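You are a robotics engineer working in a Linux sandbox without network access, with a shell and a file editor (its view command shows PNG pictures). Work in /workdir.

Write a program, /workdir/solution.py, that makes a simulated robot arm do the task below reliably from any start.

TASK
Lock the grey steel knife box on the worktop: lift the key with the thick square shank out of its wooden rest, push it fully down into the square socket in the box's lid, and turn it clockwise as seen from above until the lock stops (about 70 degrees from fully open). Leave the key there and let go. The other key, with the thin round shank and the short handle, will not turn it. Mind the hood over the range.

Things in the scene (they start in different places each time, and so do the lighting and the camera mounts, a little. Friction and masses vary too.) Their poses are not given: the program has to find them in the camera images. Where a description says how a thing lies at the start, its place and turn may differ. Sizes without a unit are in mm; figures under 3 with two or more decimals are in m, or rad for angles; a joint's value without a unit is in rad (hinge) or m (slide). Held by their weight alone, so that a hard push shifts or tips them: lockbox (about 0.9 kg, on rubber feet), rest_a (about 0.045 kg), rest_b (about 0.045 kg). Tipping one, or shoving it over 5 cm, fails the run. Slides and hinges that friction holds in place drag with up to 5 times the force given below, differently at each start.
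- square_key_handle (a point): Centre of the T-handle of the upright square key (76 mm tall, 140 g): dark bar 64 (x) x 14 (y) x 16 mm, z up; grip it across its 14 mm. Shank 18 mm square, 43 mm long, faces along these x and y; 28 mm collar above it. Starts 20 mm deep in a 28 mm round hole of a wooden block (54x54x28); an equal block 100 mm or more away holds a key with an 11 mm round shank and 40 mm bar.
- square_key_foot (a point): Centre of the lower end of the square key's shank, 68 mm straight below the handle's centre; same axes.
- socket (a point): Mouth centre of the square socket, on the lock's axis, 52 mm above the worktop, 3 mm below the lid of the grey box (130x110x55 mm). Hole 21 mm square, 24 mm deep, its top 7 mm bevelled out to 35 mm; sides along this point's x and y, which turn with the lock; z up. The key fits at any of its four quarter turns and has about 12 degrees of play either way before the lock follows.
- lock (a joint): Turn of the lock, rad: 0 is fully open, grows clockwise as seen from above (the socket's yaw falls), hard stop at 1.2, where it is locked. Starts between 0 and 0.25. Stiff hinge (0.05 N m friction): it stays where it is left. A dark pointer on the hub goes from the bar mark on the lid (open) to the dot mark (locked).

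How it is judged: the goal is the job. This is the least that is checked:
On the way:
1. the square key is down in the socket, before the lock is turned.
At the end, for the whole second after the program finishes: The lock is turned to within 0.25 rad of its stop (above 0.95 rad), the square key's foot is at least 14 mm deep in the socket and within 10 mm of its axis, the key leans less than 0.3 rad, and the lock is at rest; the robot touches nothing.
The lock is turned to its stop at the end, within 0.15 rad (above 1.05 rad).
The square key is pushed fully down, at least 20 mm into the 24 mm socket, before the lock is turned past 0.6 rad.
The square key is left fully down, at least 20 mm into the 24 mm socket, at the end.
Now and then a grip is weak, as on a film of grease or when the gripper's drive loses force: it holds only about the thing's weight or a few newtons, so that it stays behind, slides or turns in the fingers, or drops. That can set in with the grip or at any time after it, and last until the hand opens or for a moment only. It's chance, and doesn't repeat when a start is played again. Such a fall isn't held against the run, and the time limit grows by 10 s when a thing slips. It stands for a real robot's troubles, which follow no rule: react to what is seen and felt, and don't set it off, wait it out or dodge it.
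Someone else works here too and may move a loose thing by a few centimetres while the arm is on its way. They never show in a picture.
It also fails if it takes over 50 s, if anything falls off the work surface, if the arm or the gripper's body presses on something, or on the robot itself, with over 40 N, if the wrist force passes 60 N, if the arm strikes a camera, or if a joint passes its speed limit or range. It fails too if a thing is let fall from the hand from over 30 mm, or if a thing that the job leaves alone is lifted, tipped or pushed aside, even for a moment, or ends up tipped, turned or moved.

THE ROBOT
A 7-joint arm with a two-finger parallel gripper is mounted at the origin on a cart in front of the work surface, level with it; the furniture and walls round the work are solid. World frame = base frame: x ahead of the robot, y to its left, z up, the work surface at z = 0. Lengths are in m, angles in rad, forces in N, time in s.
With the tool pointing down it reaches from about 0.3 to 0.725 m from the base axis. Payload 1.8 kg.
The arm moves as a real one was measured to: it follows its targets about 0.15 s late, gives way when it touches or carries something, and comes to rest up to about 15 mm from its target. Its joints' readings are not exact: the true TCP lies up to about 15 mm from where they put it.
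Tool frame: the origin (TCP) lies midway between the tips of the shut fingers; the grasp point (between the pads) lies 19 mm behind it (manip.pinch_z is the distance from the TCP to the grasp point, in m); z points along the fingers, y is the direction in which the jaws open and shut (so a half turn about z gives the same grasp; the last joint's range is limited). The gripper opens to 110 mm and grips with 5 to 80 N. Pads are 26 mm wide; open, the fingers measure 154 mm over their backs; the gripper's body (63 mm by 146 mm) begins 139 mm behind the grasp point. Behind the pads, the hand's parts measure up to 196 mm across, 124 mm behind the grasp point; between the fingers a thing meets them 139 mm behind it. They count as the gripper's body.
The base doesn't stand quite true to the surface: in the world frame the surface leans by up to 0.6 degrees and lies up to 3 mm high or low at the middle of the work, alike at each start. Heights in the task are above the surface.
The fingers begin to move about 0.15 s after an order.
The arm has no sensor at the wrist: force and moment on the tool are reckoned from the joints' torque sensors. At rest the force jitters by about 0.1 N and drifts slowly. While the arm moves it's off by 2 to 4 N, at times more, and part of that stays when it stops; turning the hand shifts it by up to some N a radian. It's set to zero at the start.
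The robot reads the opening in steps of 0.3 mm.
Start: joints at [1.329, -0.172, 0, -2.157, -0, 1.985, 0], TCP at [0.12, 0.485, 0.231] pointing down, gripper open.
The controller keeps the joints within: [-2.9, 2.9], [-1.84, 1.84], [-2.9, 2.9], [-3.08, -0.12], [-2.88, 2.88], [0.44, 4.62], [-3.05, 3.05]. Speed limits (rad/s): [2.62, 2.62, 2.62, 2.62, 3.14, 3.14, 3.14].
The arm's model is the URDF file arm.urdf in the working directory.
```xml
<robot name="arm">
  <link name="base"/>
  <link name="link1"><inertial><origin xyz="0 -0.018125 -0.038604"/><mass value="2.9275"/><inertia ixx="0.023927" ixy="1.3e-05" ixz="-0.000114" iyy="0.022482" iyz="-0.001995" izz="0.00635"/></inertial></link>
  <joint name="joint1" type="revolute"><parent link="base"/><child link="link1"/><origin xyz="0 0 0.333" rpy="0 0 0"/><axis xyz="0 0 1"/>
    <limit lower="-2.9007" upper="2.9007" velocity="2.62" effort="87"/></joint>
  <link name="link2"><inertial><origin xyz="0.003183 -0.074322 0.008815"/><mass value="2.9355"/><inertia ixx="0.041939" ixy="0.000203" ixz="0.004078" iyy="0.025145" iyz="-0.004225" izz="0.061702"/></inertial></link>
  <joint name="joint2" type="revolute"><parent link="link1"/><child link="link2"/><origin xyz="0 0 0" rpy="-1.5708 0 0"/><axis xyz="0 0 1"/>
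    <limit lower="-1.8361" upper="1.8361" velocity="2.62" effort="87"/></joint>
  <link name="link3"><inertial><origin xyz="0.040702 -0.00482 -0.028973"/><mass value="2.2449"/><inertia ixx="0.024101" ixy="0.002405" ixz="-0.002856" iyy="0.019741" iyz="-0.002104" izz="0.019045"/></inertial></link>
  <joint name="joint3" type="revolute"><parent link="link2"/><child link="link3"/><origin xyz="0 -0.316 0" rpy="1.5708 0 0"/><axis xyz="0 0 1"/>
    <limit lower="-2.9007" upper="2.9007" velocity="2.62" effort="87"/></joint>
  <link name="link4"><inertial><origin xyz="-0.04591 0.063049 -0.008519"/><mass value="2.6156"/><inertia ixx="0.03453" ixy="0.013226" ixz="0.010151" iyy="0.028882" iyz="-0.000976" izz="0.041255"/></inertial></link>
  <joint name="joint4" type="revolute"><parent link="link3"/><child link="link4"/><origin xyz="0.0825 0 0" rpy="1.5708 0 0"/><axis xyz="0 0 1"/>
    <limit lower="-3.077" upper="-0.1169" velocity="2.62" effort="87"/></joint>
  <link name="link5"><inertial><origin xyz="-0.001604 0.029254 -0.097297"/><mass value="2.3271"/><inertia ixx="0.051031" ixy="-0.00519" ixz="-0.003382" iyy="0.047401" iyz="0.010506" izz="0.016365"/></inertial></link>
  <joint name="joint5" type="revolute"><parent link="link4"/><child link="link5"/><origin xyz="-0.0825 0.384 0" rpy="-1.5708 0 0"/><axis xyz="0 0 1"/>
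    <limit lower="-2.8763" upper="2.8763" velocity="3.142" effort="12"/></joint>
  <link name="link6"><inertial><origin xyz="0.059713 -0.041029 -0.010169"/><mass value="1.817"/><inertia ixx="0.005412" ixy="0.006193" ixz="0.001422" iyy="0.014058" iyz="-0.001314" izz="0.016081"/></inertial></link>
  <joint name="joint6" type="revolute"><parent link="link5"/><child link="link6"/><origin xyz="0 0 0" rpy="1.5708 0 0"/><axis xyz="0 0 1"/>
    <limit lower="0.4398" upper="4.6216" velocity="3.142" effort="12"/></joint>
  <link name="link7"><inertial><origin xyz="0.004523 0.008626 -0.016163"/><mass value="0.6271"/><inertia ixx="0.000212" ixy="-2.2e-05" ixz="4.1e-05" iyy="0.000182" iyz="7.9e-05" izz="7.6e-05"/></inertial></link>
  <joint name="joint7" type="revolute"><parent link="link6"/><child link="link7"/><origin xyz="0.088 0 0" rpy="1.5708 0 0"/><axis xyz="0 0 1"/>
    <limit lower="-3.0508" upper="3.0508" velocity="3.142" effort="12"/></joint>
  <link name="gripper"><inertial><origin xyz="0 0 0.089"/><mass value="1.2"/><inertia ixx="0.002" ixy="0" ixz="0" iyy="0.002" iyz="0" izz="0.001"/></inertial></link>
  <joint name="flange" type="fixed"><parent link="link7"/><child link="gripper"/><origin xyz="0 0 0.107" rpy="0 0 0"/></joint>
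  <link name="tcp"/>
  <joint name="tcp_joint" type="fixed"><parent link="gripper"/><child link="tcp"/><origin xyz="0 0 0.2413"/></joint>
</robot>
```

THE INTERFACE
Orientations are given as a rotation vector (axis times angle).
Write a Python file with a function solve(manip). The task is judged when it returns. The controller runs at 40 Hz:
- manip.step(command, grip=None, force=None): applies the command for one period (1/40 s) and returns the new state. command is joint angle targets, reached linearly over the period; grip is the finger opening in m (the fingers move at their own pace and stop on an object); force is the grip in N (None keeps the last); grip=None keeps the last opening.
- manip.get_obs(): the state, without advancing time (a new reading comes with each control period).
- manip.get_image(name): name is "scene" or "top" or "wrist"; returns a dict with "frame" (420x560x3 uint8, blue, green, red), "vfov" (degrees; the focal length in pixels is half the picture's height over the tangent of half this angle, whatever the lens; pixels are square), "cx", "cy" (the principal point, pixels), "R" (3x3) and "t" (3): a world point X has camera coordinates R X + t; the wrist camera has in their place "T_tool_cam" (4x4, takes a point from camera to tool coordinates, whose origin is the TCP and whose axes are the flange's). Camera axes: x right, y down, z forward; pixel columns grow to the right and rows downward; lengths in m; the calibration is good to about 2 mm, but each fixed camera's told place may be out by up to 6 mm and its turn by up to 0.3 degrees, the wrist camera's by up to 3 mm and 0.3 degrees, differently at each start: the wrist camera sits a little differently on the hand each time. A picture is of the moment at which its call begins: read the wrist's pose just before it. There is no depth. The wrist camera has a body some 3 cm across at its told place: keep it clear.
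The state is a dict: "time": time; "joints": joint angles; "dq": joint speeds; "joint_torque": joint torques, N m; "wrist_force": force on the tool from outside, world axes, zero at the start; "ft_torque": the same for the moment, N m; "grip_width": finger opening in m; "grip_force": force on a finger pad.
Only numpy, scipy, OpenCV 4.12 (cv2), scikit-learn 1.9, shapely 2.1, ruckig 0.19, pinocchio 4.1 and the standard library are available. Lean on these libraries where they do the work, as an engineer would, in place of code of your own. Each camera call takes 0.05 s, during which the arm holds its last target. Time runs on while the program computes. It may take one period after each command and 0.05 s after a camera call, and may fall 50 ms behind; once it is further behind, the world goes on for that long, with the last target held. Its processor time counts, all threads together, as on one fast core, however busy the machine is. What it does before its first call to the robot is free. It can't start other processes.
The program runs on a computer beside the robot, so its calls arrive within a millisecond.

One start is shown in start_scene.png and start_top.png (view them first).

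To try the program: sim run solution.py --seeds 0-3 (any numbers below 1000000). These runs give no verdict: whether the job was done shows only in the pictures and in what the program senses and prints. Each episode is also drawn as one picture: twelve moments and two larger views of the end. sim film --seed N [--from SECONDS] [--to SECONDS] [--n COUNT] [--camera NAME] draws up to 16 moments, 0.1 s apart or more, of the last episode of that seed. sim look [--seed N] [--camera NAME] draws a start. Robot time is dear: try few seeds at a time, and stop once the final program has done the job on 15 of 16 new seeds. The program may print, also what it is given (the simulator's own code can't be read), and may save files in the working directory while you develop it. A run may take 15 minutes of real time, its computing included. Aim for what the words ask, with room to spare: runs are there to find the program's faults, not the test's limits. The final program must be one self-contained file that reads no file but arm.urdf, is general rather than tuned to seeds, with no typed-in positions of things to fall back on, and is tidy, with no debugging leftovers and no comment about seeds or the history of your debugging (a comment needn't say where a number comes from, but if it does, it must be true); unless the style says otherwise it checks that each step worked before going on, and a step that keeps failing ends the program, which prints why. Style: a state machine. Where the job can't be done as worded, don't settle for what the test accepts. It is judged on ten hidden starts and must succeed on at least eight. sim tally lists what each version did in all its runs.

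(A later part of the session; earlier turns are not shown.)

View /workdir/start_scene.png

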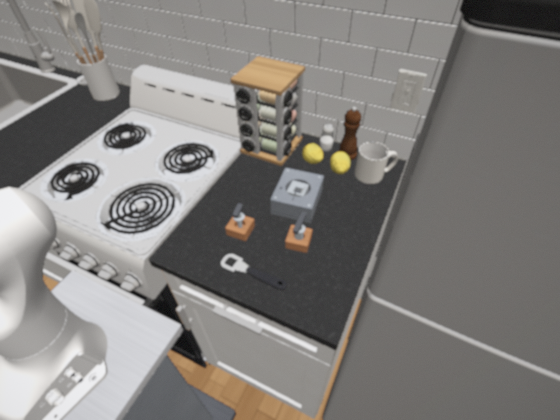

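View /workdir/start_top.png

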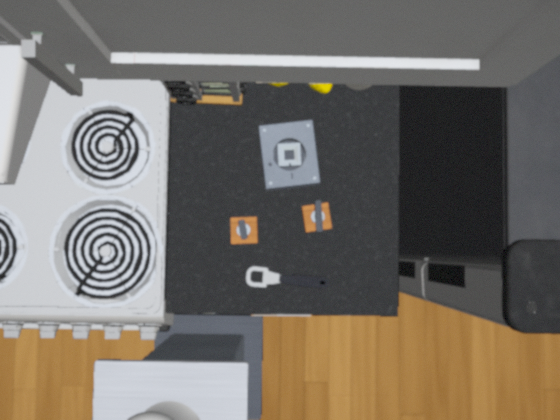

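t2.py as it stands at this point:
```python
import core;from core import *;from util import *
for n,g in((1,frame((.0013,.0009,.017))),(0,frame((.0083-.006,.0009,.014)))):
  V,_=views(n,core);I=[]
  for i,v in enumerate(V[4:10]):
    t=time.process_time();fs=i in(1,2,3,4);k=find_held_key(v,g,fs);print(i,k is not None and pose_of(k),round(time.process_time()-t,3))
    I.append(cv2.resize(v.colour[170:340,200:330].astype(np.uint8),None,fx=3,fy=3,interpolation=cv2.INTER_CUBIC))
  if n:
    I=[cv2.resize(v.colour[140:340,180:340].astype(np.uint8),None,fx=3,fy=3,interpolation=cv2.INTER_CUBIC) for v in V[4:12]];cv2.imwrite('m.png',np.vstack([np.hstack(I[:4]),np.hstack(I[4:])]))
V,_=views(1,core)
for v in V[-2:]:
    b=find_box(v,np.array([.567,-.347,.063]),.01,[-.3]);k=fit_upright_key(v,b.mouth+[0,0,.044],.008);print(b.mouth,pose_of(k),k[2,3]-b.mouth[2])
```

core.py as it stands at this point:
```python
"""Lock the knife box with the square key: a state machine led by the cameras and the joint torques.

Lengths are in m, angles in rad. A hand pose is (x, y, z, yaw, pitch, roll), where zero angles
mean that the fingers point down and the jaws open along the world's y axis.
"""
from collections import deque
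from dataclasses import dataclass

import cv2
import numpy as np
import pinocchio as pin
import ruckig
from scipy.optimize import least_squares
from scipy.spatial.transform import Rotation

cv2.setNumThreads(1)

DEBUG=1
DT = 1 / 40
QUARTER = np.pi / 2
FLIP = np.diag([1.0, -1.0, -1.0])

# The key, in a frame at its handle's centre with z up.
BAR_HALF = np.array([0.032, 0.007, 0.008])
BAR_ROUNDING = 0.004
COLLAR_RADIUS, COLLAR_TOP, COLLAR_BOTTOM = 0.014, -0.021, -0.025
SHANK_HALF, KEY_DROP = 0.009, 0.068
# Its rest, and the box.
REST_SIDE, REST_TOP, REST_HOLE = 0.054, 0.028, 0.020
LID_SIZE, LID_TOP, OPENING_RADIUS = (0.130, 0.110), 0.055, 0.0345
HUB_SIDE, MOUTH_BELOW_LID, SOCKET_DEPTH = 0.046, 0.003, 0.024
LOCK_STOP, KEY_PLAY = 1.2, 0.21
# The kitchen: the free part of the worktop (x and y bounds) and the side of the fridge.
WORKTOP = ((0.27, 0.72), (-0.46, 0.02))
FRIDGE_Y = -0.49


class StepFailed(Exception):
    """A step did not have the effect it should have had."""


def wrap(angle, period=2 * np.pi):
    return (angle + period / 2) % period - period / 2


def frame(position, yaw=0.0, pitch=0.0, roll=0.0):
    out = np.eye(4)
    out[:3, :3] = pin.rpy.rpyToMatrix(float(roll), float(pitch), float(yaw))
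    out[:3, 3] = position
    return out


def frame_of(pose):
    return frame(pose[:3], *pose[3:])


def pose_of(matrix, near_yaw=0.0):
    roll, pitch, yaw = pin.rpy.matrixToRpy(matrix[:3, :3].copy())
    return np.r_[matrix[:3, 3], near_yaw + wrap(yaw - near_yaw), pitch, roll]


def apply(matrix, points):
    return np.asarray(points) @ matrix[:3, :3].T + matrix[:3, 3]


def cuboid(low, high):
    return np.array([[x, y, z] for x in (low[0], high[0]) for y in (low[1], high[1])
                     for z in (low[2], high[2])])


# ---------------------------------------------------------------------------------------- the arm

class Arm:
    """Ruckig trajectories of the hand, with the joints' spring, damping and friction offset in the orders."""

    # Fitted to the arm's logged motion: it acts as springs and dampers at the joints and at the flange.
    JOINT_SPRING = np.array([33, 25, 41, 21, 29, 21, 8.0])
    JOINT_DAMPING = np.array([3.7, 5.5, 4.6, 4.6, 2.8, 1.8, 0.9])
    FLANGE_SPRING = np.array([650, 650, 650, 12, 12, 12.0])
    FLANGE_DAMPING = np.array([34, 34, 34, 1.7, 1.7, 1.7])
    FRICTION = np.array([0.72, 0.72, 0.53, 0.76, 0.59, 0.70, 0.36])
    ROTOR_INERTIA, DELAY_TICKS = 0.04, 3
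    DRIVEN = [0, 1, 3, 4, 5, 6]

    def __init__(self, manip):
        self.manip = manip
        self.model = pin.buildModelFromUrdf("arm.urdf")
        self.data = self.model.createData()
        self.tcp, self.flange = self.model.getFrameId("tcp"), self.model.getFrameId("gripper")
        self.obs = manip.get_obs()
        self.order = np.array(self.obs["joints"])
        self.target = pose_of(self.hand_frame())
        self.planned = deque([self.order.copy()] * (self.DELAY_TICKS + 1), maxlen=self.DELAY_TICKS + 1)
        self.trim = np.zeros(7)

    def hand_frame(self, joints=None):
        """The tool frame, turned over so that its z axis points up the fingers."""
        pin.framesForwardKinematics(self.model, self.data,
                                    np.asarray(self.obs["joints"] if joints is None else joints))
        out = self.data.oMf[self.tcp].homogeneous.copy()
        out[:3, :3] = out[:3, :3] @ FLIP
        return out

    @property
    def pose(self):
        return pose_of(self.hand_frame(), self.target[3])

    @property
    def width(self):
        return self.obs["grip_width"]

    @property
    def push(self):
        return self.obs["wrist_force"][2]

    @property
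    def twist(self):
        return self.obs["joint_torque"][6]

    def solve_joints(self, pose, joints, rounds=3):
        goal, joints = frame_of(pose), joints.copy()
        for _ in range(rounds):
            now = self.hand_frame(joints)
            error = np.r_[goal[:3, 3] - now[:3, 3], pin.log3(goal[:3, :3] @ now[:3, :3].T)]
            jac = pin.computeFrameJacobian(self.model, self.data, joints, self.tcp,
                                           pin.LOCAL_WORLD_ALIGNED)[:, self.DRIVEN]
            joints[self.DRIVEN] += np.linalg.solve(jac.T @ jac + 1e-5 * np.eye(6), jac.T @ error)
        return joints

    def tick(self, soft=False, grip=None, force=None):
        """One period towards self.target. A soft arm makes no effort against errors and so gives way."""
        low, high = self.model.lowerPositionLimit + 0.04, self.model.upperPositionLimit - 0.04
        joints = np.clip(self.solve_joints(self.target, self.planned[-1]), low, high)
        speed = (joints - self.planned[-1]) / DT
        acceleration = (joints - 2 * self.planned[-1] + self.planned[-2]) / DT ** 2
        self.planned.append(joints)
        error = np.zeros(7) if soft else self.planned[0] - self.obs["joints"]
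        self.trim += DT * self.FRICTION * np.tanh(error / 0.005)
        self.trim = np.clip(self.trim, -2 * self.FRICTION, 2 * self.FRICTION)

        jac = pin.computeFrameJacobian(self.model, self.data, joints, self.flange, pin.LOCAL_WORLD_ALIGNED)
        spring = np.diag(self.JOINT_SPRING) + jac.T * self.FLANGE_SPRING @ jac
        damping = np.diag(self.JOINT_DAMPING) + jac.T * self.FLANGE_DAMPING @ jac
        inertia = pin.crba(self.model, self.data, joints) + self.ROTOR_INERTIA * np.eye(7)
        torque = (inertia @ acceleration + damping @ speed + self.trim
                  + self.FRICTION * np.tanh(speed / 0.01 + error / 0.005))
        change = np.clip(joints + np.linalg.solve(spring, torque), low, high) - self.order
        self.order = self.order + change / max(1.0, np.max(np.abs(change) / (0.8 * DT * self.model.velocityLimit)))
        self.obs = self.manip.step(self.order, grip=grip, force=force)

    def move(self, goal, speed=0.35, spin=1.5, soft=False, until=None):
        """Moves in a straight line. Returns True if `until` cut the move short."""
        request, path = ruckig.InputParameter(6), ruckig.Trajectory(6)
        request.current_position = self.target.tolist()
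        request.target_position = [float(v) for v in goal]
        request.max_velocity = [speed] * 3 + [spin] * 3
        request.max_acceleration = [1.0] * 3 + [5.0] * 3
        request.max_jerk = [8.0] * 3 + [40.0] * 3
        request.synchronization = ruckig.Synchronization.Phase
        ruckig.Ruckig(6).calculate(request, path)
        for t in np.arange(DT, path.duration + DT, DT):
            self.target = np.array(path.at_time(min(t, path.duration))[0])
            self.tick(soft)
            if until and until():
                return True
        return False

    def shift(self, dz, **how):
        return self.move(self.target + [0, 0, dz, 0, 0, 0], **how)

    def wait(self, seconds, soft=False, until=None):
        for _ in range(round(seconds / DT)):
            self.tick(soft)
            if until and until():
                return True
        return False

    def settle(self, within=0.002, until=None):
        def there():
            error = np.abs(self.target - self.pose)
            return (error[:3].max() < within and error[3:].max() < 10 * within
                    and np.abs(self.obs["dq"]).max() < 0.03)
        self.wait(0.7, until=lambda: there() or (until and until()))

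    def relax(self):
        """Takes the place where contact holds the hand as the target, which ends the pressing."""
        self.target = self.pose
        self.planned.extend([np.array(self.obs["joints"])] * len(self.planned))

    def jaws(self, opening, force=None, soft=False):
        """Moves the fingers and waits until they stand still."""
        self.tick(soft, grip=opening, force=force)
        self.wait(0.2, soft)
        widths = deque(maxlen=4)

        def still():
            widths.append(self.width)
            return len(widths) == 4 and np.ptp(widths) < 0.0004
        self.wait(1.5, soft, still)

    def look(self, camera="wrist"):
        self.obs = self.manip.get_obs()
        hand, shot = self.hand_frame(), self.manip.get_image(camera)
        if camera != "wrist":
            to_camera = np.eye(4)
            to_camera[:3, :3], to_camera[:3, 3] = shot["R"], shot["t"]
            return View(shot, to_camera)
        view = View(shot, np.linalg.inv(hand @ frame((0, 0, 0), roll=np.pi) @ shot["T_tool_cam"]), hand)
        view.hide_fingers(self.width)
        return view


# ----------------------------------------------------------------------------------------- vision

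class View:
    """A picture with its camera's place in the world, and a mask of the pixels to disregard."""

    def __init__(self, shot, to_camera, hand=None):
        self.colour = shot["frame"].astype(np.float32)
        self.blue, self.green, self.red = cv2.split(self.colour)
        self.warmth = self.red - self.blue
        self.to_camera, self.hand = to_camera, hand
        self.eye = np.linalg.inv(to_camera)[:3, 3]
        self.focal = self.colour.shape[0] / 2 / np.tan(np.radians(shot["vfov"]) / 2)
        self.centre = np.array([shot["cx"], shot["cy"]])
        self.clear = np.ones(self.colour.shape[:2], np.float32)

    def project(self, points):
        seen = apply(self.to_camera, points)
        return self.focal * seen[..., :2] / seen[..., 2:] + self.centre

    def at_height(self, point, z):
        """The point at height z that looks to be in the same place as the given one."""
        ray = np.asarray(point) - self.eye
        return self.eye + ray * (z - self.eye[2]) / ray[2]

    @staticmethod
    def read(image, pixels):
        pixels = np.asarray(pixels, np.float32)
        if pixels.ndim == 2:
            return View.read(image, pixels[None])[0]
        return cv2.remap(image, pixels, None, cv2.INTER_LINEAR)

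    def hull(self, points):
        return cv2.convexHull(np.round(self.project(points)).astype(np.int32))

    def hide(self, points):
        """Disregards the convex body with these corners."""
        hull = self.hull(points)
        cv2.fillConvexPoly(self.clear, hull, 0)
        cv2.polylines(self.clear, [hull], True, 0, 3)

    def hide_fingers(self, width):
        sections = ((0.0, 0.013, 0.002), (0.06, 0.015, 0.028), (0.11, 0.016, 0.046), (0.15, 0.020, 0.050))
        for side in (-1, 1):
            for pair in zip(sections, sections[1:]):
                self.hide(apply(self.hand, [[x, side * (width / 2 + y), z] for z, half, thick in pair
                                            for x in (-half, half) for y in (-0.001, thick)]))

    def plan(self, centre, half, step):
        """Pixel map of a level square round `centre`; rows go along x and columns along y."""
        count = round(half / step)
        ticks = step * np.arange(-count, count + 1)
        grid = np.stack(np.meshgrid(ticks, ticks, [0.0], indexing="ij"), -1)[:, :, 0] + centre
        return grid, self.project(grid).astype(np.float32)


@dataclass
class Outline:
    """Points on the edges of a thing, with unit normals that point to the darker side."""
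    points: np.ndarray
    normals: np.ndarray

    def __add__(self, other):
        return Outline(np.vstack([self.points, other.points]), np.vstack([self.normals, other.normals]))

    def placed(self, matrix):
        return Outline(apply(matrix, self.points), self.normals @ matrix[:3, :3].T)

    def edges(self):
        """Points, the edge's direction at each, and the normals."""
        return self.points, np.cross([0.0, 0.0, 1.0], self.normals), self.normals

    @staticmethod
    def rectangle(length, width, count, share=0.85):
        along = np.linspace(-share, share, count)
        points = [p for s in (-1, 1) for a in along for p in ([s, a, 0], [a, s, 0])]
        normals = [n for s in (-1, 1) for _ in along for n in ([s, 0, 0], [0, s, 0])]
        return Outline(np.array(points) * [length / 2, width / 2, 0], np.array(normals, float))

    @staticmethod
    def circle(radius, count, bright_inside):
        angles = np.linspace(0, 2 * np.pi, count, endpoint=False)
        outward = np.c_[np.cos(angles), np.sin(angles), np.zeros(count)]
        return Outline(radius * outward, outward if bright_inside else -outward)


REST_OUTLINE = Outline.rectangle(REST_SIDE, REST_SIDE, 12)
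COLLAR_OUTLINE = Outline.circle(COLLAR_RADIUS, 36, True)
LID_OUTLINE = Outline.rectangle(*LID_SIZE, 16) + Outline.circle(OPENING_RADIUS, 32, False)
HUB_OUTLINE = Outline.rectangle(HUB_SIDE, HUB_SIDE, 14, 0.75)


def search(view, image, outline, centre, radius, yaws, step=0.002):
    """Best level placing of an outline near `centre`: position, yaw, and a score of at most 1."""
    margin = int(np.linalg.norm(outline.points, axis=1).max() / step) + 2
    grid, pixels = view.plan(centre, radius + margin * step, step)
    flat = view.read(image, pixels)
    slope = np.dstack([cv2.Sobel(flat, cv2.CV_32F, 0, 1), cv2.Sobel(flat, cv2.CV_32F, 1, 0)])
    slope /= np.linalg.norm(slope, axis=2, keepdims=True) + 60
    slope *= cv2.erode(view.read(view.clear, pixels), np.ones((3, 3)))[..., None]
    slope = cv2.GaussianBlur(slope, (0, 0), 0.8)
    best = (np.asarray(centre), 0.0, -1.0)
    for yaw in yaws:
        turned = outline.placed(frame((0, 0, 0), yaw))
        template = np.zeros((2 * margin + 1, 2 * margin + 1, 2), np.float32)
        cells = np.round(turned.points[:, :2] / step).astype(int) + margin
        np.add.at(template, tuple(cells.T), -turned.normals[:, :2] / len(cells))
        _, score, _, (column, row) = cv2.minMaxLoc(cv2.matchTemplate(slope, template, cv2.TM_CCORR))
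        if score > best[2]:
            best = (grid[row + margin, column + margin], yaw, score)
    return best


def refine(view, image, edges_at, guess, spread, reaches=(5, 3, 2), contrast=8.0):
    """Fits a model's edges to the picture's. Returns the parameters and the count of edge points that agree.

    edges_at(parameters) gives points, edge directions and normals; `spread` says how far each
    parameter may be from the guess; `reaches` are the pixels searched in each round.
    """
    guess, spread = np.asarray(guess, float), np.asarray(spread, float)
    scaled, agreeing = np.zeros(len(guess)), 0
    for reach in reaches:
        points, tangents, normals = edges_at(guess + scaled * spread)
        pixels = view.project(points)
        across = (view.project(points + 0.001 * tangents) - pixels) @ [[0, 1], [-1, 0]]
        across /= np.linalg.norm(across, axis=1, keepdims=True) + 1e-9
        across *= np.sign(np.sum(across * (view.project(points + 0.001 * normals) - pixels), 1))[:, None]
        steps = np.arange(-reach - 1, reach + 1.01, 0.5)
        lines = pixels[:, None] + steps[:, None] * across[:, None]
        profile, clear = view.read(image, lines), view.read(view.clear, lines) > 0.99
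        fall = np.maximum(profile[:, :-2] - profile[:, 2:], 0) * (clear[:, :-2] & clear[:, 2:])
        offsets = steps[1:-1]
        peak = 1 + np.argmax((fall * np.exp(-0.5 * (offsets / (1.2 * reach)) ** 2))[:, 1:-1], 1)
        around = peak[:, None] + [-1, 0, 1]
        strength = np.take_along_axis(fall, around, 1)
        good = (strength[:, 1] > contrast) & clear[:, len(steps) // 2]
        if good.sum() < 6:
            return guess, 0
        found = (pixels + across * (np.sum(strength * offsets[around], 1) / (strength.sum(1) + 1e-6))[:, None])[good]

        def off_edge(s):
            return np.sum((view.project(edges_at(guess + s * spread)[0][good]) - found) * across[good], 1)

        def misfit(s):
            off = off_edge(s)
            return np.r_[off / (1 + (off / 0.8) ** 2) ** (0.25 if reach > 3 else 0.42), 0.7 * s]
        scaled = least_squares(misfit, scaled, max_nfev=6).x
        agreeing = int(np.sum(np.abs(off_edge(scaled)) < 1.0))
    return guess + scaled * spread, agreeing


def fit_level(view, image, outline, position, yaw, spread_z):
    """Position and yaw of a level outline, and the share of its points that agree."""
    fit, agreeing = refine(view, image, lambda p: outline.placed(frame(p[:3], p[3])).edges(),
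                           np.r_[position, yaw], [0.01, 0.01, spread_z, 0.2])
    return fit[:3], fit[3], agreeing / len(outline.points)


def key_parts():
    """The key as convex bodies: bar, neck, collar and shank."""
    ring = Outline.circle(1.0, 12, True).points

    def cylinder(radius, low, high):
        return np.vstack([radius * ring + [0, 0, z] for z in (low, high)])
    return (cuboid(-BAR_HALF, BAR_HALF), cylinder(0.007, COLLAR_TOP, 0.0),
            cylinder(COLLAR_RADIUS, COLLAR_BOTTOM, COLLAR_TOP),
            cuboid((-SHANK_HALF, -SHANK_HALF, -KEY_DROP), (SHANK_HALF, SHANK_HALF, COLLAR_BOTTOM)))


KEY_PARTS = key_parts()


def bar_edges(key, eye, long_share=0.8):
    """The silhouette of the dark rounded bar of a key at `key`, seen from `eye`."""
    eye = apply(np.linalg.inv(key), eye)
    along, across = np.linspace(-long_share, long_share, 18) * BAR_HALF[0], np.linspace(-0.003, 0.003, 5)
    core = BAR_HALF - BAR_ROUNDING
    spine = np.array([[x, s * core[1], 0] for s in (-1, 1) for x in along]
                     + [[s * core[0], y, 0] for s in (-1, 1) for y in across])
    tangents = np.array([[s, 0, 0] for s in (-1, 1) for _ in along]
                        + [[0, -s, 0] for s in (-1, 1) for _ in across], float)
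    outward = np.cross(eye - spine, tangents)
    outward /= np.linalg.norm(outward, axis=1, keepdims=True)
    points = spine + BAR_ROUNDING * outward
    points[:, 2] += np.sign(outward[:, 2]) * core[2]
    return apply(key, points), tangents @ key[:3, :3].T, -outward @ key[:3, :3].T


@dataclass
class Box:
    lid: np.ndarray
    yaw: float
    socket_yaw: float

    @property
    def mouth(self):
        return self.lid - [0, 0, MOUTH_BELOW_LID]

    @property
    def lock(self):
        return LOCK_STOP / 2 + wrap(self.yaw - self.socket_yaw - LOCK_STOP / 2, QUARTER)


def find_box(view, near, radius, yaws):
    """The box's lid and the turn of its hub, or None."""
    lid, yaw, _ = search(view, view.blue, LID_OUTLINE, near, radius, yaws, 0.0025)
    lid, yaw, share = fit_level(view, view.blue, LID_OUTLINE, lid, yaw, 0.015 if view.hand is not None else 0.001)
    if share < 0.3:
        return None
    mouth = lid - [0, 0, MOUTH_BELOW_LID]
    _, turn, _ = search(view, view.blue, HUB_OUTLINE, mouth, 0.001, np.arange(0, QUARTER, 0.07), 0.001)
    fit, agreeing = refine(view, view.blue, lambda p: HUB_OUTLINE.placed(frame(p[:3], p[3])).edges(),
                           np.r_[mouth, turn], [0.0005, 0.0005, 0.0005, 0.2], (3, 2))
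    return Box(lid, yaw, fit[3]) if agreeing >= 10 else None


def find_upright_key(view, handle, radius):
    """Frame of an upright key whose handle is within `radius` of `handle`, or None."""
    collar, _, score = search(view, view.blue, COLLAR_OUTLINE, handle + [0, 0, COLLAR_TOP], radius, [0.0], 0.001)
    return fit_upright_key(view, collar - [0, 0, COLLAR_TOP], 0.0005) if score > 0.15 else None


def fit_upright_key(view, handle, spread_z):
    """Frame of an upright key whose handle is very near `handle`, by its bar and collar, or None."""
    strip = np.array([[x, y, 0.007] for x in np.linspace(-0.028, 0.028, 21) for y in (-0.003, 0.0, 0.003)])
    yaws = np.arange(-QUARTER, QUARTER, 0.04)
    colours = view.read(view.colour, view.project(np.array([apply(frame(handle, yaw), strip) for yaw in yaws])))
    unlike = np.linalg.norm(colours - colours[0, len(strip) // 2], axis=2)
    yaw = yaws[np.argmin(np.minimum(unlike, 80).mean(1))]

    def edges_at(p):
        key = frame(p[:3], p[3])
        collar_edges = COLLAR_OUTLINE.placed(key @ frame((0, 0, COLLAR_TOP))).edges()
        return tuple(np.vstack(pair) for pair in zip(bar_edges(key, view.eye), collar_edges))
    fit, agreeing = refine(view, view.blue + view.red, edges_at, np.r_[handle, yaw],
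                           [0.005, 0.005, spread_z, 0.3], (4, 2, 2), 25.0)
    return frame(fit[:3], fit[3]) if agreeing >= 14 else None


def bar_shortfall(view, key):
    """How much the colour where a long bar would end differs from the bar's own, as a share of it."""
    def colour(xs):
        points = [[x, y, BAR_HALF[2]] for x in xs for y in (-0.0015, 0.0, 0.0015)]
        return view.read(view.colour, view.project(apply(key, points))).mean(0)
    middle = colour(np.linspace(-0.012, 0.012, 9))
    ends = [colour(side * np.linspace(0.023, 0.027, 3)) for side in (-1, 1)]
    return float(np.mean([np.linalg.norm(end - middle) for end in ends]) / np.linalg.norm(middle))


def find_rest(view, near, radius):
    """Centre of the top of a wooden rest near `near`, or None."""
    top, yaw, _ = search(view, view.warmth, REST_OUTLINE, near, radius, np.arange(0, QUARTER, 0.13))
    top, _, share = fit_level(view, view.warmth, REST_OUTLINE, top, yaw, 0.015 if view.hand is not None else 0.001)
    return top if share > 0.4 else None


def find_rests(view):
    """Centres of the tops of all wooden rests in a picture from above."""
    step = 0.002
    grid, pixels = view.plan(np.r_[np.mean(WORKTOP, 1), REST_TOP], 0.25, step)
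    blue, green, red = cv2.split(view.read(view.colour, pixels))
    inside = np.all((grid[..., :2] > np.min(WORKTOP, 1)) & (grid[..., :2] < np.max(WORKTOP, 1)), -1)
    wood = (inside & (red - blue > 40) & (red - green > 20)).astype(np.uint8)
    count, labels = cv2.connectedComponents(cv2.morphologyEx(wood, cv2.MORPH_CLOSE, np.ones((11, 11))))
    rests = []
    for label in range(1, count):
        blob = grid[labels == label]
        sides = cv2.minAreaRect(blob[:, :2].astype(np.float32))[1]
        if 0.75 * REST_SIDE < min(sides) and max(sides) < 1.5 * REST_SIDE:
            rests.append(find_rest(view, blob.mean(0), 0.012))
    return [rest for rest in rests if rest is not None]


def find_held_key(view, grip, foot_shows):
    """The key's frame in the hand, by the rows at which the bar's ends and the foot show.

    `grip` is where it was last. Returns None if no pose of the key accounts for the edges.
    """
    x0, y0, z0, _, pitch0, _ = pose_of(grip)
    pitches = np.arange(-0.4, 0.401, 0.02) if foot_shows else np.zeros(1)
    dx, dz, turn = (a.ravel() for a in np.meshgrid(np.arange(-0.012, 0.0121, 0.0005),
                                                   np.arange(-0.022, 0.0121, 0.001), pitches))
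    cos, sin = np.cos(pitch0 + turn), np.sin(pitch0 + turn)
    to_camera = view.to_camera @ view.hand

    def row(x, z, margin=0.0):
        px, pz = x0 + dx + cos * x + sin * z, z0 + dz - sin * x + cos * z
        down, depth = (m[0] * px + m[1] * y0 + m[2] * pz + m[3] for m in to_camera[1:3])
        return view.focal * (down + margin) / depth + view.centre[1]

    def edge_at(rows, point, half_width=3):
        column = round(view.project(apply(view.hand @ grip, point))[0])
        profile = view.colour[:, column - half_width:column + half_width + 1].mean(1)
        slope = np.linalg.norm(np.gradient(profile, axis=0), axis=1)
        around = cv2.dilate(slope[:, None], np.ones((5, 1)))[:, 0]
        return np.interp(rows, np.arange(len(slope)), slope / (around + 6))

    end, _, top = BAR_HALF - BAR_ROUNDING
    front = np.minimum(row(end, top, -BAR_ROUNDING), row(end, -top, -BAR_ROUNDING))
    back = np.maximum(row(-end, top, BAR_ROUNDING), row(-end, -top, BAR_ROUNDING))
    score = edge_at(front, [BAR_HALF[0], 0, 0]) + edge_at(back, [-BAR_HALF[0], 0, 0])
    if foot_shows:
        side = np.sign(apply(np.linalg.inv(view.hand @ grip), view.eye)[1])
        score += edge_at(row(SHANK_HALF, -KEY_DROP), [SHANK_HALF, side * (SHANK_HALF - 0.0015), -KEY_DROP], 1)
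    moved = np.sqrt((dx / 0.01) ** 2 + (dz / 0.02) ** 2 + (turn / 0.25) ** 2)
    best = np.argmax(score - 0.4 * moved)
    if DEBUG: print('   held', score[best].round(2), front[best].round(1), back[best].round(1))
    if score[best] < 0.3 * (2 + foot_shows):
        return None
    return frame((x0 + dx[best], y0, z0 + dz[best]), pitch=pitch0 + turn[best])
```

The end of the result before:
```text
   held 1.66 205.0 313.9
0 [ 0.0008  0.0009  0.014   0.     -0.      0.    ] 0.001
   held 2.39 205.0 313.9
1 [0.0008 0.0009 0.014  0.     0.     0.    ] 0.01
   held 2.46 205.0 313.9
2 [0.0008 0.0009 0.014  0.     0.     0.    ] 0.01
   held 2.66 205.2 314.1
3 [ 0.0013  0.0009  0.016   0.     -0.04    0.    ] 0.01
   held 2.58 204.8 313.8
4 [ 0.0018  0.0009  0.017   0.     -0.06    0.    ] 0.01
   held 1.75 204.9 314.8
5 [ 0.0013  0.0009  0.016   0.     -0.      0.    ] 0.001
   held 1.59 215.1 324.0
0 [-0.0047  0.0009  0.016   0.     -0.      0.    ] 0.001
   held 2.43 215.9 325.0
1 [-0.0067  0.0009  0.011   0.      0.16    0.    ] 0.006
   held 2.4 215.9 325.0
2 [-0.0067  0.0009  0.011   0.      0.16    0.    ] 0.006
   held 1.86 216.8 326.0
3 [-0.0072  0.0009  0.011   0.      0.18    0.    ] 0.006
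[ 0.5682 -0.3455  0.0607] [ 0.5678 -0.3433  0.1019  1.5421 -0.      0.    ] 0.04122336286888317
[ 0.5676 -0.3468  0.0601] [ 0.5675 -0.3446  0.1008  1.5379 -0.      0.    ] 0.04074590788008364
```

```bash
cd /workdir; python - <<'E'
s=open('core.py').read()
s=s.replace('''    def edge_at(rows, point, half_width=3):''','''    def edge_at(rows, point, half_width=3, darkening=False):''')
s=s.replace('''        slope = np.linalg.norm(np.gradient(profile, axis=0), axis=1)
''','''        change = np.gradient(profile, axis=0)
        slope = np.linalg.norm(np.minimum(change, 0) if darkening else change, axis=1)
''')
s=s.replace("edge_at(front, [BAR_HALF[0], 0, 0])","edge_at(front, [BAR_HALF[0], 0, 0], darkening=True)")
s=s.replace("    if DEBUG: print('   held', score[best].round(2), front[best].round(1), back[best].round(1))\n","").replace("DEBUG=1\n","")
s=s.replace('''class StepFailed(Exception):
    """A step did not have the effect it should have had."""


''','')
s=s.replace("from dataclasses import dataclass\n","from dataclasses import dataclass\nfrom enum import Enum, auto\n").replace("from collections import deque","from collections import Counter, deque").replace("from scipy.spatial.transform import Rotation\n","from shapely import LineString, Point\n")
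open('core.py','w').write(s)
E
python t2.py
cat > task.py <<'E'


# ---------------------------------------------------------------------------------------- the job

JAWS_OPEN, JAWS_EMPTY, GRIP_FORCE = 0.045, 0.006, 60.0
GRIP_DEPTH = 0.015                                  # of the fingertips below the handle's centre
HOVER, TRAVEL_Z = 0.045, 0.16                       # over a handle; low enough for hood and cupboards
PARK = np.array([0.33, 0.12, 0.19, 0.3, 0, 0])      # short of the hood, out of the top camera's way
HANDLE_OVER_REST = np.array([0, 0, KEY_DROP - REST_HOLE])
HANDLE_OVER_MOUTH = np.array([0, 0, KEY_DROP - SOCKET_DEPTH])
HAND_PLAN = np.array([[0.032, 0.075, 0], [0.032, -0.075, 0], [-0.032, 0.075, 0], [-0.032, -0.075, 0],
                      [0.102, 0.008, 0], [0.102, -0.032, 0]])   # corners of the body and the camera
LONG_BAR = 0.18                                     # bar_shortfall below which a key is the square one
MAX_FAILURES = 4


class State(Enum):
    SURVEY = auto()
    APPROACH = auto()
    GRASP = auto()
    LIFT = auto()
    CARRY = auto()
    AIM = auto()
    INSERT = auto()
    TURN = auto()
    RELEASE = auto()
    VERIFY = auto()
    DONE = auto()


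class StepFailed(Exception):
    """A step did not work; `retry` is the state to go on from."""

    def __init__(self, reason, retry):
        super().__init__(reason)
        self.retry = retry


class Job:
    """One method per state; each returns the next state or raises StepFailed."""

    def __init__(self, manip):
        self.arm = Arm(manip)
        self.box = self.rest = self.key = None
        self.other_keys = []
        self.in_socket = False
        self.grip = None            # the key's frame in the hand
        self.slipped = False        # whether the key has moved in the hand since it was gripped

    def run(self):
        state, failures = State.SURVEY, Counter()
        while state is not State.DONE:
            try:
                following = getattr(self, state.name.lower())()
                print(f"{self.arm.obs['time']:5.1f} s  {state.name} done")
            except StepFailed as failure:
                print(f"{self.arm.obs['time']:5.1f} s  {state.name} failed: {failure}")
                failures[state] += 1
                if failures[state] >= MAX_FAILURES:
                    print(f"Giving up: {state.name} keeps failing ({failure}).")
                    return
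                following = failure.retry
            state = following
        print(f"Locked: the lock stands at {self.box.lock:.2f} rad with the key fully down.")

    # Helpers

    def choose_yaw(self, place, yaw, period, sweep=0.0):
        """Of the hand's equivalent yaws, the nearest that keeps off the fridge and the last joint's limit."""
        def cost(start):
            turns = start - np.linspace(0, sweep, 8)
            gap = min(apply(frame(place, turn), HAND_PLAN)[:, 1].min() for turn in turns) - FRIDGE_Y
            last_joint = np.abs(np.arctan2(place[1], place[0]) - turns).max()
            return abs(start - self.arm.target[3]) + 300 * max(0.0, 0.012 - gap) + 100 * (last_joint > 2.9)
        return min(wrap(yaw, period) + period * np.arange(-2, 3), key=cost)

    def rise(self, z):
        if self.arm.target[2] < z:
            self.arm.shift(z - self.arm.target[2], speed=0.2)

    def bump(self, limit):
        """A test that turns true when the upward force on the hand has grown by `limit`."""
        before = self.arm.push
        return lambda: self.arm.push - before > limit

    def hand_empty(self):
        return self.arm.width < JAWS_EMPTY

    def let_go(self):
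        self.arm.relax()
        self.arm.jaws(JAWS_OPEN, soft=True)
        self.grip = None

    def foot(self):
        return apply(self.arm.hand_frame() @ self.grip, [0, 0, -KEY_DROP])

    def see_box(self, view, radius):
        turns = np.arange(-0.4, 0.41, 0.1) if radius > 0.02 else np.array([-0.06, 0.0, 0.06])
        box = find_box(view, self.box.lid, radius, self.box.yaw + turns)
        self.box = box or self.box
        return box is not None

    def see_key(self, view, radius):
        """Updates the standing key's frame from the wrist camera; False if it is not where it should be."""
        if self.in_socket:
            found = self.see_box(view, radius)
            key = found and fit_upright_key(view, self.box.mouth + HANDLE_OVER_MOUTH, 0.0005)
        else:
            rest = find_rest(view, self.rest, radius)
            key = rest is not None and find_upright_key(view, rest + HANDLE_OVER_REST, 0.008)
            self.rest = self.rest if rest is None else rest
        if not isinstance(key, np.ndarray) or bar_shortfall(view, key) > LONG_BAR:
            return False
        self.key = key
        return True

    def check_grip(self, view, foot_shows=True):
        """Follows the key's place in the hand. Returns False if the key is gone."""
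        if self.hand_empty():
            return False
        seen = find_held_key(view, self.grip, foot_shows)
        if seen is None:
            self.slipped = True
            return True
        change = np.abs(pose_of(seen) - pose_of(self.grip))
        print('   DBG grip', pose_of(seen) - pose_of(self.grip), self.arm.width, self.arm.obs['grip_force'])
        if change[0] > 0.004 or change[2] > 0.0045 or change[4] > 0.11:
            self.grip, self.slipped = seen, True
        return True

    def lose_key(self, reason):
        self.arm.wait(0.3)
        self.let_go()
        return StepFailed(reason, State.SURVEY)

    def regrip_in_socket(self, reason):
        self.let_go()
        self.in_socket = True
        self.key = frame(self.box.mouth + HANDLE_OVER_MOUTH, self.arm.target[3])
        return StepFailed(reason, State.GRASP)

    # States

    def survey(self):
        """Finds the box and the square key in the top camera's picture."""
        if self.arm.target[1] < PARK[1]:
            self.rise(TRAVEL_Z)
            self.arm.move(PARK)
        view = self.arm.look("top")
        self.box = find_box(view, np.r_[np.mean(WORKTOP, 1), LID_TOP], 0.2, np.arange(-QUARTER, QUARTER, 0.1))
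        if self.box is None:
            raise StepFailed("the box is not to be seen", State.SURVEY)
        standing = [(rest, find_upright_key(view, rest + HANDLE_OVER_REST, 0.008)) for rest in find_rests(view)]
        standing.append((None, fit_upright_key(view, self.box.mouth + HANDLE_OVER_MOUTH, 0.0005)))
        standing = sorted(((bar_shortfall(view, key), rest, key) for rest, key in standing if key is not None),
                          key=lambda entry: entry[0])
        print('   DBG', [(round(s, 2), r, pose_of(k)) for s, r, k in standing], self.box, self.box.lock)
        if not standing or standing[0][0] > LONG_BAR:
            raise StepFailed("the square key is not to be seen", State.SURVEY)
        _, self.rest, self.key = standing[0]
        self.other_keys = [key[:2, 3] for _, rest, key in standing[1:] if rest is not None]
        self.in_socket = self.rest is None
        return State.APPROACH

    def approach(self):
        """Brings the half-open hand over the key."""
        self.arm.tick(grip=JAWS_OPEN)
        if self.arm.target[1] > PARK[1] + 0.01:
            self.arm.move(PARK, speed=0.45)
        self.arm.move(self.grasp_pose(HOVER + 0.005))
        self.arm.wait(0.15)
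        return State.GRASP

    def grasp_pose(self, height):
        handle = self.key[:3, 3]
        sweep = LOCK_STOP - self.box.lock + 2 * KEY_PLAY if self.in_socket else 0.0
        return np.r_[handle + [0, 0, height], self.choose_yaw(handle, pose_of(self.key)[3], np.pi, sweep), 0, 0]

    def grasp(self):
        """Lines the jaws up with the bar by the wrist camera, and closes them on it."""
        arm = self.arm
        for _ in range(6):
            view = arm.look()
            if not self.see_key(view, 0.06):
                raise StepFailed("the square key is not where it was", State.SURVEY)
            goal = self.grasp_pose(-GRIP_DEPTH)
            off = np.abs(goal - arm.pose)
            print('   DBG grasp', off, pose_of(self.key))
            if off[:3].max() < 0.003 and off[3] < 0.05:
                break
            if off[:2].max() > 0.008 or off[3] > 0.2:
                self.rise(self.key[2, 3] + 0.03)
                arm.move(self.grasp_pose(0.03), speed=0.2)
            elif arm.move(goal, speed=0.1, until=self.bump(9.0)):
                arm.relax()
                self.rise(self.key[2, 3] + HOVER)
                raise StepFailed("the fingers met something on the way down", State.GRASP)
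            arm.settle()
        else:
            raise StepFailed("the hand does not come to rest at the handle", State.GRASP)

        in_hand = np.linalg.inv(view.hand) @ self.key
        arm.jaws(0.0, GRIP_FORCE, soft=True)
        if not JAWS_EMPTY < arm.width < 2 * BAR_HALF[1] + 0.003:
            width = arm.width
            self.let_go()
            raise StepFailed(f"the jaws closed to {width * 1000:.0f} mm", State.GRASP)
        self.grip, self.slipped = frame(in_hand[:3, 3]), False
        return State.INSERT if self.in_socket else State.LIFT

    def lift(self):
        """Draws the key out of its rest. If it does not come along, sets it back to grip it anew."""
        arm, start = self.arm, self.arm.target.copy()
        arm.shift(REST_HOLE + 0.008, speed=0.1)
        arm.wait(0.1)
        if not self.check_grip(arm.look()):
            self.let_go()
            raise StepFailed("the key stayed behind", State.GRASP)
        if self.slipped:
            arm.move(start, speed=0.05, soft=True, until=self.bump(5.0))
            self.let_go()
            raise StepFailed("the key slid in the fingers", State.GRASP)
        return State.CARRY

    def over_socket(self, height):
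        """The hand pose that holds the key upright with its foot `height` over the socket's mouth."""
        sweep = LOCK_STOP - self.box.lock + KEY_PLAY
        yaw = self.choose_yaw(self.box.mouth, self.box.socket_yaw, QUARTER, sweep)
        return pose_of(frame(self.box.mouth + [0, 0, KEY_DROP + height], yaw) @ np.linalg.inv(self.grip), yaw)

    def carry(self):
        """Takes the key over the box, high enough for whatever lies under the way."""
        arm = self.arm
        self.box.lid[2] = self.rest[2] - REST_TOP + LID_TOP
        way = LineString([arm.target[:2], self.box.lid[:2]])
        crosses_key = any(way.distance(Point(key)) < 0.10 for key in self.other_keys)
        goal = self.over_socket(0.047 if crosses_key else 0.025)
        if (arm.shift(goal[2] - arm.target[2], speed=0.25, until=self.hand_empty)
                or arm.move(goal, until=self.hand_empty)):
            raise self.lose_key("the key fell on the way")
        arm.wait(0.1)
        return State.AIM

    def aim(self):
        """Lines the key up just over the socket by the wrist camera."""
        arm = self.arm
        for _ in range(6):
            view = arm.look()
            if not self.check_grip(view):
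                raise self.lose_key("the key fell over the box")
            if not self.see_box(view, 0.07):
                self.rise(TRAVEL_Z)
                raise StepFailed("the box is not where it was", State.AIM)
            off = self.foot() - self.box.mouth
            goal = self.over_socket(0.009)
            print('   DBG aim', off, goal - arm.pose, self.box.lock)
            if np.hypot(*off[:2]) < 0.003 and off[2] < 0.015 and abs(goal[3] - arm.pose[3]) < 0.06:
                return State.INSERT
            arm.move(goal, speed=0.15, until=self.hand_empty)
            arm.settle(0.003, until=self.hand_empty)
        raise StepFailed("the key does not come to rest over the socket", State.AIM)

    def insert(self):
        """Pushes the key to the socket's bottom, and leaves the hand pressing on it."""
        arm, unloaded = self.arm, self.arm.push
        travel = self.foot()[2] - (self.box.mouth[2] - SOCKET_DEPTH)
        arm.shift(-travel - 0.009, speed=0.04, soft=True, until=self.bump(14.0))
        arm.wait(0.2, soft=True)
        view = arm.look()
        if not self.check_grip(view, foot_shows=False):
            raise self.regrip_in_socket("the key left the fingers at the socket")
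        self.see_box(view, 0.015)
        depth = self.box.mouth[2] - self.foot()[2]
        print('   DBG insert', depth, arm.push - unloaded, self.foot() - self.box.mouth, arm.target[2] - arm.pose[2])
        if self.slipped and depth > 0.014:
            raise self.regrip_in_socket("the key slid in the fingers")
        if depth < SOCKET_DEPTH - 0.003:
            arm.relax()
            arm.shift(max(depth, 0.0) + 0.012, speed=0.08)
            self.in_socket = False
            raise StepFailed(f"the key stopped {depth * 1000:.0f} mm deep", State.AIM)
        if arm.push - unloaded < 2.5:
            raise self.regrip_in_socket("the socket's bottom was not felt")
        self.in_socket = True
        return State.TURN

    def turn(self):
        """Turns clockwise, looking at the hub between strokes so as not to wrench the box round."""
        arm, width = self.arm, self.arm.width
        before = arm.obs["wrist_force"].copy()

        def trouble():
            return abs(arm.width - width) > 0.003 or np.linalg.norm(arm.obs["wrist_force"] - before) > 25
        stroke = wrap(arm.pose[3] - self.box.socket_yaw, QUARTER) + KEY_PLAY + LOCK_STOP - self.box.lock
        for _ in range(4):
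            stopped = arm.move(arm.target - [0, 0, 0, stroke, 0, 0], spin=1.0, soft=True, until=trouble)
            arm.wait(0.2, soft=True)
            if not self.see_box(arm.look(), 0.015):
                raise self.regrip_in_socket("the hub is not to be seen")
            left = LOCK_STOP - self.box.lock
            print('   DBG turn', stroke, self.box.lock, self.box.yaw, self.box.lid, arm.obs['wrist_force'] - before, arm.width, arm.twist)
            if left < 0.012:
                return State.RELEASE
            if stopped or left > 0.2:
                break
            stroke = left + 0.015
        if left < 0.03:
            return State.RELEASE
        raise self.regrip_in_socket(f"the lock stayed at {self.box.lock:.2f} rad")

    def release(self):
        """Eases the key back within its play, lets go and rises clear."""
        self.arm.relax()
        self.arm.move(self.arm.target + [0, 0, 0, 0.08, 0, 0], soft=True)
        self.let_go()
        if self.arm.width < JAWS_OPEN - 0.01:
            raise StepFailed("the jaws did not open", State.RELEASE)
        self.arm.shift(GRIP_DEPTH + HOVER, speed=0.15)
        self.arm.wait(0.2)
        return State.VERIFY

    def verify(self):
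        """Checks from above that the lock is at its stop and the key fully down."""
        view = self.arm.look()
        if not self.see_key(view, 0.03):
            raise StepFailed("the key is not to be seen in the socket", State.SURVEY)
        key = fit_upright_key(view, self.key[:3, 3], 0.008)
        proud = np.inf if key is None else key[2, 3] - self.key[2, 3]
        print('   DBG verify', proud, self.box)
        if proud > 0.003 or self.box.lock < LOCK_STOP - 0.05:
            raise StepFailed(f"lock at {self.box.lock:.2f} rad, key {proud * 1000:.0f} mm proud", State.GRASP)
        return State.DONE


def solve(manip):
    Job(manip).run()
E
cat core.py task.py harness.py > dev.py; sim run dev.py --seeds 1-4
```

```text
0 [ 0.0008  0.0009  0.014   0.     -0.      0.    ] 0.001
1 [0.0008 0.0009 0.014  0.     0.     0.    ] 0.01
2 [0.0008 0.0009 0.014  0.     0.     0.    ] 0.009
3 [ 0.0013  0.0009  0.016   0.     -0.04    0.    ] 0.009
4 [ 0.0018  0.0009  0.017   0.     -0.06    0.    ] 0.009
5 [ 0.0013  0.0009  0.016   0.     -0.      0.    ] 0.001
0 [-0.0032  0.0009  0.019   0.     -0.      0.    ] 0.001
1 [-0.0097  0.0009  0.013   0.     -0.16    0.    ] 0.006
2 [-0.0097  0.0009  0.013   0.     -0.16    0.    ] 0.006
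3 [-0.0047  0.0009  0.015   0.      0.2     0.    ] 0.006
[ 0.5682 -0.3455  0.0607] [ 0.5678 -0.3433  0.1019  1.5421 -0.      0.    ] 0.04122336286888317
[ 0.5676 -0.3468  0.0601] [ 0.5675 -0.3446  0.1008  1.5379 -0.      0.    ] 0.04074590788008364
seed 1: ran (15.06 s, 0.21 s of it while the program computed)
  peaks (forces smoothed over 0.04 s; joint_speed as a share of its limit): {'wrist_N': 7.34, 'joint_speed': 0.54}
  printed:
       DBG [(0.02, array([ 0.4736, -0.1515,  0.0282]), array([ 0.4745, -0.152 ,  0.0762, -0.5207,  0.    ,  0.    ])), (0.07, None, array([ 0.6085, -0.2224,  0.0965,  0.3123, -0.    ,  0.    ])), (0.36, array([ 0.423 , -0.3061,  0.0283]), array([ 0.423 , -0.3064,  0.0763,  0.2168, -0.    ,  0.    ]))] Box(lid=array([ 0.6154, -0.2201,  0.0555]), yaw=np.float64(0.2671016600621336), socket_yaw=np.float64(0.19293301651090594)) 0.07416864355122765
      0.0 s  SURVEY done
      3.1 s  APPROACH done
       DBG grasp [0.0065 0.0098 0.0553 0.     0.004  0.0011] [ 0.4826 -0.1635  0.0834 -0.5254  0.      0.    ]
       DBG grasp [0.     0.0013 0.0432 0.0034 0.0017 0.0003] [ 0.4824 -0.1633  0.0825 -0.5209  0.      0.    ]
       DBG grasp [0.0017 0.0016 0.0019 0.0025 0.0029 0.0005] [ 0.4828 -0.1622  0.0826 -0.5261  0.      0.    ]
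      5.4 s  GRASP done
       DBG grip [-0.0005  0.     -0.003   0.      0.      0.    ] 0.011508 59.989160087025084
      6.0 s  LIFT done
      7.7 s  CARRY done
       DBG grip [ 0.     0.    -0.001  0.     0.     0.   ] 0.011508 59.98911194521497
       DBG aim [-0.0066  0.0151  0.021 ] [ 0.0061 -0.015  -0.012  -0.0013 -0.0091 -0.0039] 0.07434172280152695
       DBG grip [ 0.001  0.     0.002  0.    -0.08   0.   ] 0.011508 59.98906050303049
       DBG aim [-0.0009 -0.0018  0.0067] [ 0.0008  0.0018  0.0023  0.0053 -0.0021  0.0001] 0.06989891012261629
      8.2 s  AIM done
       DBG grip [-0.001  0.    -0.003  0.     0.     0.   ] 0.011508 59.989966059074504
       DBG insert 0.02254773099181783 4.344066675186921 [-0.0002 -0.002  -0.0225] -0.0011968297541180561
      9.4 s  INSERT done
       DBG turn 1.3346275969596095 1.1678837938413875 0.2785890544426796 [ 0.6251 -0.2341  0.0631] [ 1.9735  9.2886 -4.7744] 0.011508 -0.5357504898491204
       DBG turn 0.047116206158612436 1.2005425033929567 0.2771168890045882 [ 0.6252 -0.2342  0.0631] [ 1.0422  8.0738 -5.8594] 0.011508 -0.48187427644364556
     11.9 s  TURN done
     13.7 s  RELEASE done
       DBG verify -0.0027110904163920174 Box(lid=array([ 0.6249, -0.2355,  0.0631]), yaw=np.float64(0.2737906960243603), socket_yaw=np.float64(0.6449809849327611))
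     13.7 s  VERIFY done
    Locked: the lock stands at 1.20 rad with the key fully down.
    record 4
seed 2: ran (18.22 s, 0.3 s of it while the program computed)
  peaks (forces smoothed over 0.04 s; joint_speed as a share of its limit): {'wrist_N': 14.43, 'joint_speed': 0.66}; upsets: ['lockbox was moved 19 mm at 7.3 s']
  printed:
       DBG [(0.01, array([ 0.5197, -0.139 ,  0.0282]), array([ 0.5222, -0.139 ,  0.0762,  0.4657, -0.    ,  0.    ])), (0.05, None, array([ 0.4833, -0.3391,  0.0967, -0.2704,  0.    ,  0.    ])), (0.47, array([ 0.5395, -0.2334,  0.0282]), array([ 0.5415, -0.2342,  0.0762, -0.3447,  0.    ,  0.    ]))] Box(lid=array([ 0.4872, -0.3406,  0.0557]), yaw=np.float64(-0.24372581314735645), socket_yaw=np.float64(1.1968938234348034)) 0.1301766902127367
      0.0 s  SURVEY done
      3.1 s  APPROACH done
       DBG grasp [0.0051 0.0101 0.0541 0.0138 0.0028 0.003 ] [ 0.5192 -0.1507  0.0841  0.4605 -0.      0.    ]
       DBG grasp [0.0002 0.0013 0.0436 0.0029 0.0013 0.0014] [ 0.5188 -0.1504  0.0823  0.4587 -0.      0.    ]
       DBG grasp [0.0012 0.0019 0.0017 0.001  0.0022 0.0021] [ 0.5189 -0.1492  0.082   0.4567 -0.      0.    ]
      5.4 s  GRASP done
       DBG grip [-0.0005  0.     -0.003   0.      0.      0.    ] 0.011508 59.98837119555901
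      6.1 s  LIFT done
      7.9 s  CARRY done
       DBG grip [-0.0005  0.     -0.003   0.     -0.02    0.    ] 0.011508 59.98831914868788
       DBG aim [-0.0143  0.0251  0.0441] [ 0.0139 -0.0249 -0.0351  0.0077  0.0013 -0.0089] 0.1197163272265066
       DBG grip [-0.001  0.    -0.005  0.     0.     0.   ] 0.011508 59.98834940015513
       DBG aim [ 0.0001 -0.0033  0.0019] [-0.0001  0.0032  0.0071  0.0056 -0.0004  0.0008] 0.12148745852357024
       DBG grip [0.0005 0.     0.001  0.     0.     0.    ] 0.011508 59.98831896697084
       DBG aim [-0.0016 -0.0002  0.0054] [ 0.0014  0.0003  0.0036 -0.002   0.0012 -0.0051] 0.12568888376689402
      9.7 s  AIM done
       DBG grip [0. 0. 0. 0. 0. 0.] 0.011508 59.98845318372332
       DBG insert 0.02779561104434221 3.756592320933751 [-0.0024 -0.0007 -0.0278] -0.0015801868822729465
     11.6 s  INSERT failed: the key slid in the fingers
       DBG grasp [0.0004 0.0027 0.0008 0.0027 0.0009 0.0039] [ 0.4993 -0.3631  0.1019  1.2045 -0.      0.    ]
     12.0 s  GRASP done
       DBG grip [-0.0005  0.     -0.003   0.      0.      0.    ] 0.011508 59.98963610370993
       DBG insert 0.023912727557161194 7.4279741561059485 [-0.0011  0.0007 -0.0239] -0.008617349540456037
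     12.5 s  INSERT done
       DBG turn 1.2852006515732612 1.1679348581864044 -0.23984073624112404 [ 0.4982 -0.3616  0.0612] [-4.9412  5.1037  3.9591] 0.011508 0.0015309910310639385
       DBG turn 0.04706514181359554 1.1950505372693074 -0.2403592775681916 [ 0.4982 -0.3615  0.061 ] [-6.3608  4.8157  2.6355] 0.011508 0.08960719263240663
     15.0 s  TURN done
     16.8 s  RELEASE done
       DBG verify -0.002339427340280864 Box(lid=array([ 0.4973, -0.3629,  0.0618]), yaw=np.float64(-0.24334683347270514), socket_yaw=np.float64(0.12801631875472766))
     16.8 s  VERIFY done
    Locked: the lock stands at 1.20 rad with the key fully down.
    record 5
seed 3: ran (14.85 s, 0.28 s of it while the program computed)
  peaks (forces smoothed over 0.04 s; joint_speed as a share of its limit): {'wrist_N': 8.31, 'joint_speed': 0.7}; upsets: ['lockbox was moved 25 mm at 2.7 s']
  printed:
       DBG [(0.02, array([ 0.4236, -0.1034,  0.0282]), array([ 0.4237, -0.1031,  0.0762, -0.6235,  0.    ,  0.    ])), (0.18, None, array([ 0.6121, -0.2873,  0.0967, -0.0278,  0.    ,  0.    ])), (0.49, array([ 0.4064, -0.372 ,  0.0282]), array([ 0.4067, -0.3718,  0.0762, -0.419 ,  0.    ,  0.    ]))] Box(lid=array([ 0.6187, -0.2872,  0.0557]), yaw=np.float64(0.053186115831999586), socket_yaw=np.float64(1.3739585863902417)) 0.25002385623665446
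      0.0 s  SURVEY done
      3.0 s  APPROACH done
       DBG grasp [0.0042 0.0003 0.0554 0.0174 0.003  0.0024] [ 0.4289 -0.1045  0.0836 -0.6142  0.      0.    ]
       DBG grasp [0.0013 0.0018 0.0017 0.0016 0.0026 0.0011] [ 0.4293 -0.1031  0.0829 -0.6175  0.      0.    ]
      4.9 s  GRASP done
       DBG grip [-0.001  0.    -0.003  0.    -0.02   0.   ] 0.011508 59.976649804266344
      5.5 s  LIFT done
      7.3 s  CARRY done
       DBG grip [ 0.0005  0.     -0.001   0.      0.      0.    ] 0.011508 59.9766733485194
       DBG aim [ 0.0118 -0.0181  0.0211] [-0.0123  0.0182 -0.0121 -0.016  -0.0084  0.0002] 0.2567758089744404
       DBG grip [ 0.0005  0.      0.      0.     -0.04    0.    ] 0.011508 59.97659799684698
       DBG aim [ 0.0005 -0.0027  0.0059] [-0.0004  0.0025  0.0031  0.0084  0.0027  0.0021] 0.24669272607725412
      8.0 s  AIM done
       DBG grip [-0.001  0.    -0.003  0.     0.     0.   ] 0.011508 59.9893806059481
       DBG insert 0.022696621110724402 9.271866242770749 [-0.0016 -0.0003 -0.0227] -0.0074016475358660155
      9.3 s  INSERT done
       DBG turn 1.156732583480634 1.1856781122544762 0.057449485775133036 [ 0.6094 -0.27    0.0637] [ 2.287  -2.4695 -3.0291] 0.011508 -0.09463901517465878
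       DBG turn 0.029321887745523786 1.2027074351210838 0.05911818036098565 [ 0.6094 -0.2701  0.0636] [ 1.8188 -2.1039 -3.6776] 0.011508 0.043205887249277944
     11.6 s  TURN done
     13.4 s  RELEASE done
       DBG verify -0.004052294053115926 Box(lid=array([ 0.6093, -0.2712,  0.0637]), yaw=np.float64(0.056895091612300594), socket_yaw=np.float64(0.42653264776968564))
     13.4 s  VERIFY done
    Locked: the lock stands at 1.20 rad with the key fully down.
    record 3
seed 4: ran (14.92 s, 0.2 s of it while the program computed)
  peaks (forces smoothed over 0.04 s; joint_speed as a share of its limit): {'wrist_N': 7.66, 'joint_speed': 0.59}
  printed:
       DBG [(0.01, array([ 0.43  , -0.1358,  0.0282]), array([ 0.4306, -0.136 ,  0.0762,  0.6636, -0.    ,  0.    ])), (0.11, None, array([ 0.5604, -0.292 ,  0.0964, -0.7814,  0.    ,  0.    ])), (0.44, array([ 0.3994, -0.2989,  0.0283]), array([ 0.3994, -0.2992,  0.0763,  0.4703, -0.    ,  0.    ]))] Box(lid=array([ 0.5662, -0.2937,  0.0554]), yaw=np.float64(-0.2552696109871624), socket_yaw=np.float64(1.0778445343113565)) 0.23768218149637776
      0.0 s  SURVEY done
      3.0 s  APPROACH done
       DBG grasp [0.0073 0.0095 0.0576 0.013  0.0034 0.0037] [ 0.4383 -0.1476  0.081   0.6863 -0.      0.    ]
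       DBG grasp [0.0008 0.0009 0.0432 0.0043 0.0016 0.0023] [ 0.4383 -0.1474  0.0801  0.6833 -0.      0.    ]
       DBG grasp [0.0018 0.0014 0.001  0.0063 0.0025 0.004 ] [ 0.4386 -0.1464  0.0791  0.688  -0.      0.    ]
      5.4 s  GRASP done
       DBG grip [-0.0005  0.     -0.002   0.      0.      0.    ] 0.011781999999999999 59.931861016921175
      6.0 s  LIFT done
      7.7 s  CARRY done
       DBG grip [-0.0005  0.     -0.002   0.      0.      0.    ] 0.011781999999999999 59.93190964391033
       DBG aim [-0.0076  0.0141  0.0197] [ 0.0071 -0.0139 -0.0107  0.0103 -0.0017 -0.0101] 0.23540351305810325
       DBG grip [ 0.001  0.     0.003  0.    -0.08   0.   ] 0.011781999999999999 59.931921575189335
       DBG aim [-0.0006 -0.0007  0.0056] [ 0.0005  0.0007  0.0034  0.0043 -0.0003 -0.0018] 0.23118183065473452
      8.8 s  AIM done
       DBG grip [-0.0005  0.     -0.002   0.      0.      0.    ] 0.011781999999999999 59.97260222438399
       DBG insert 0.02333711755112282 7.0020589284837005 [-0.0013 -0.0012 -0.0233] -0.0022226776845219592
     10.0 s  INSERT done
       DBG turn 1.170824127947379 1.1984238380717875 -0.24125369745895092 [ 0.5738 -0.3075  0.0595] [-2.1964  9.1713  0.9591] 0.011781999999999999 -0.35919233569588177
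     11.8 s  TURN done
     13.6 s  RELEASE done
       DBG verify -0.0012763071617309663 Box(lid=array([ 0.5731, -0.3086,  0.0599]), yaw=np.float64(-0.24243900530900409), socket_yaw=np.float64(0.12735931580904372))
     13.6 s  VERIFY done
    Locked: the lock stands at 1.20 rad with the key fully down.
    record 2
seed 1 drawn, picture: /workdir/pics/film_8_1.png
seed 2 drawn, picture: /workdir/pics/film_8_2.png
seed 3 drawn, picture: /workdir/pics/film_8_3.png
seed 4 drawn, picture: /workdir/pics/film_8_4.png
4 run
```

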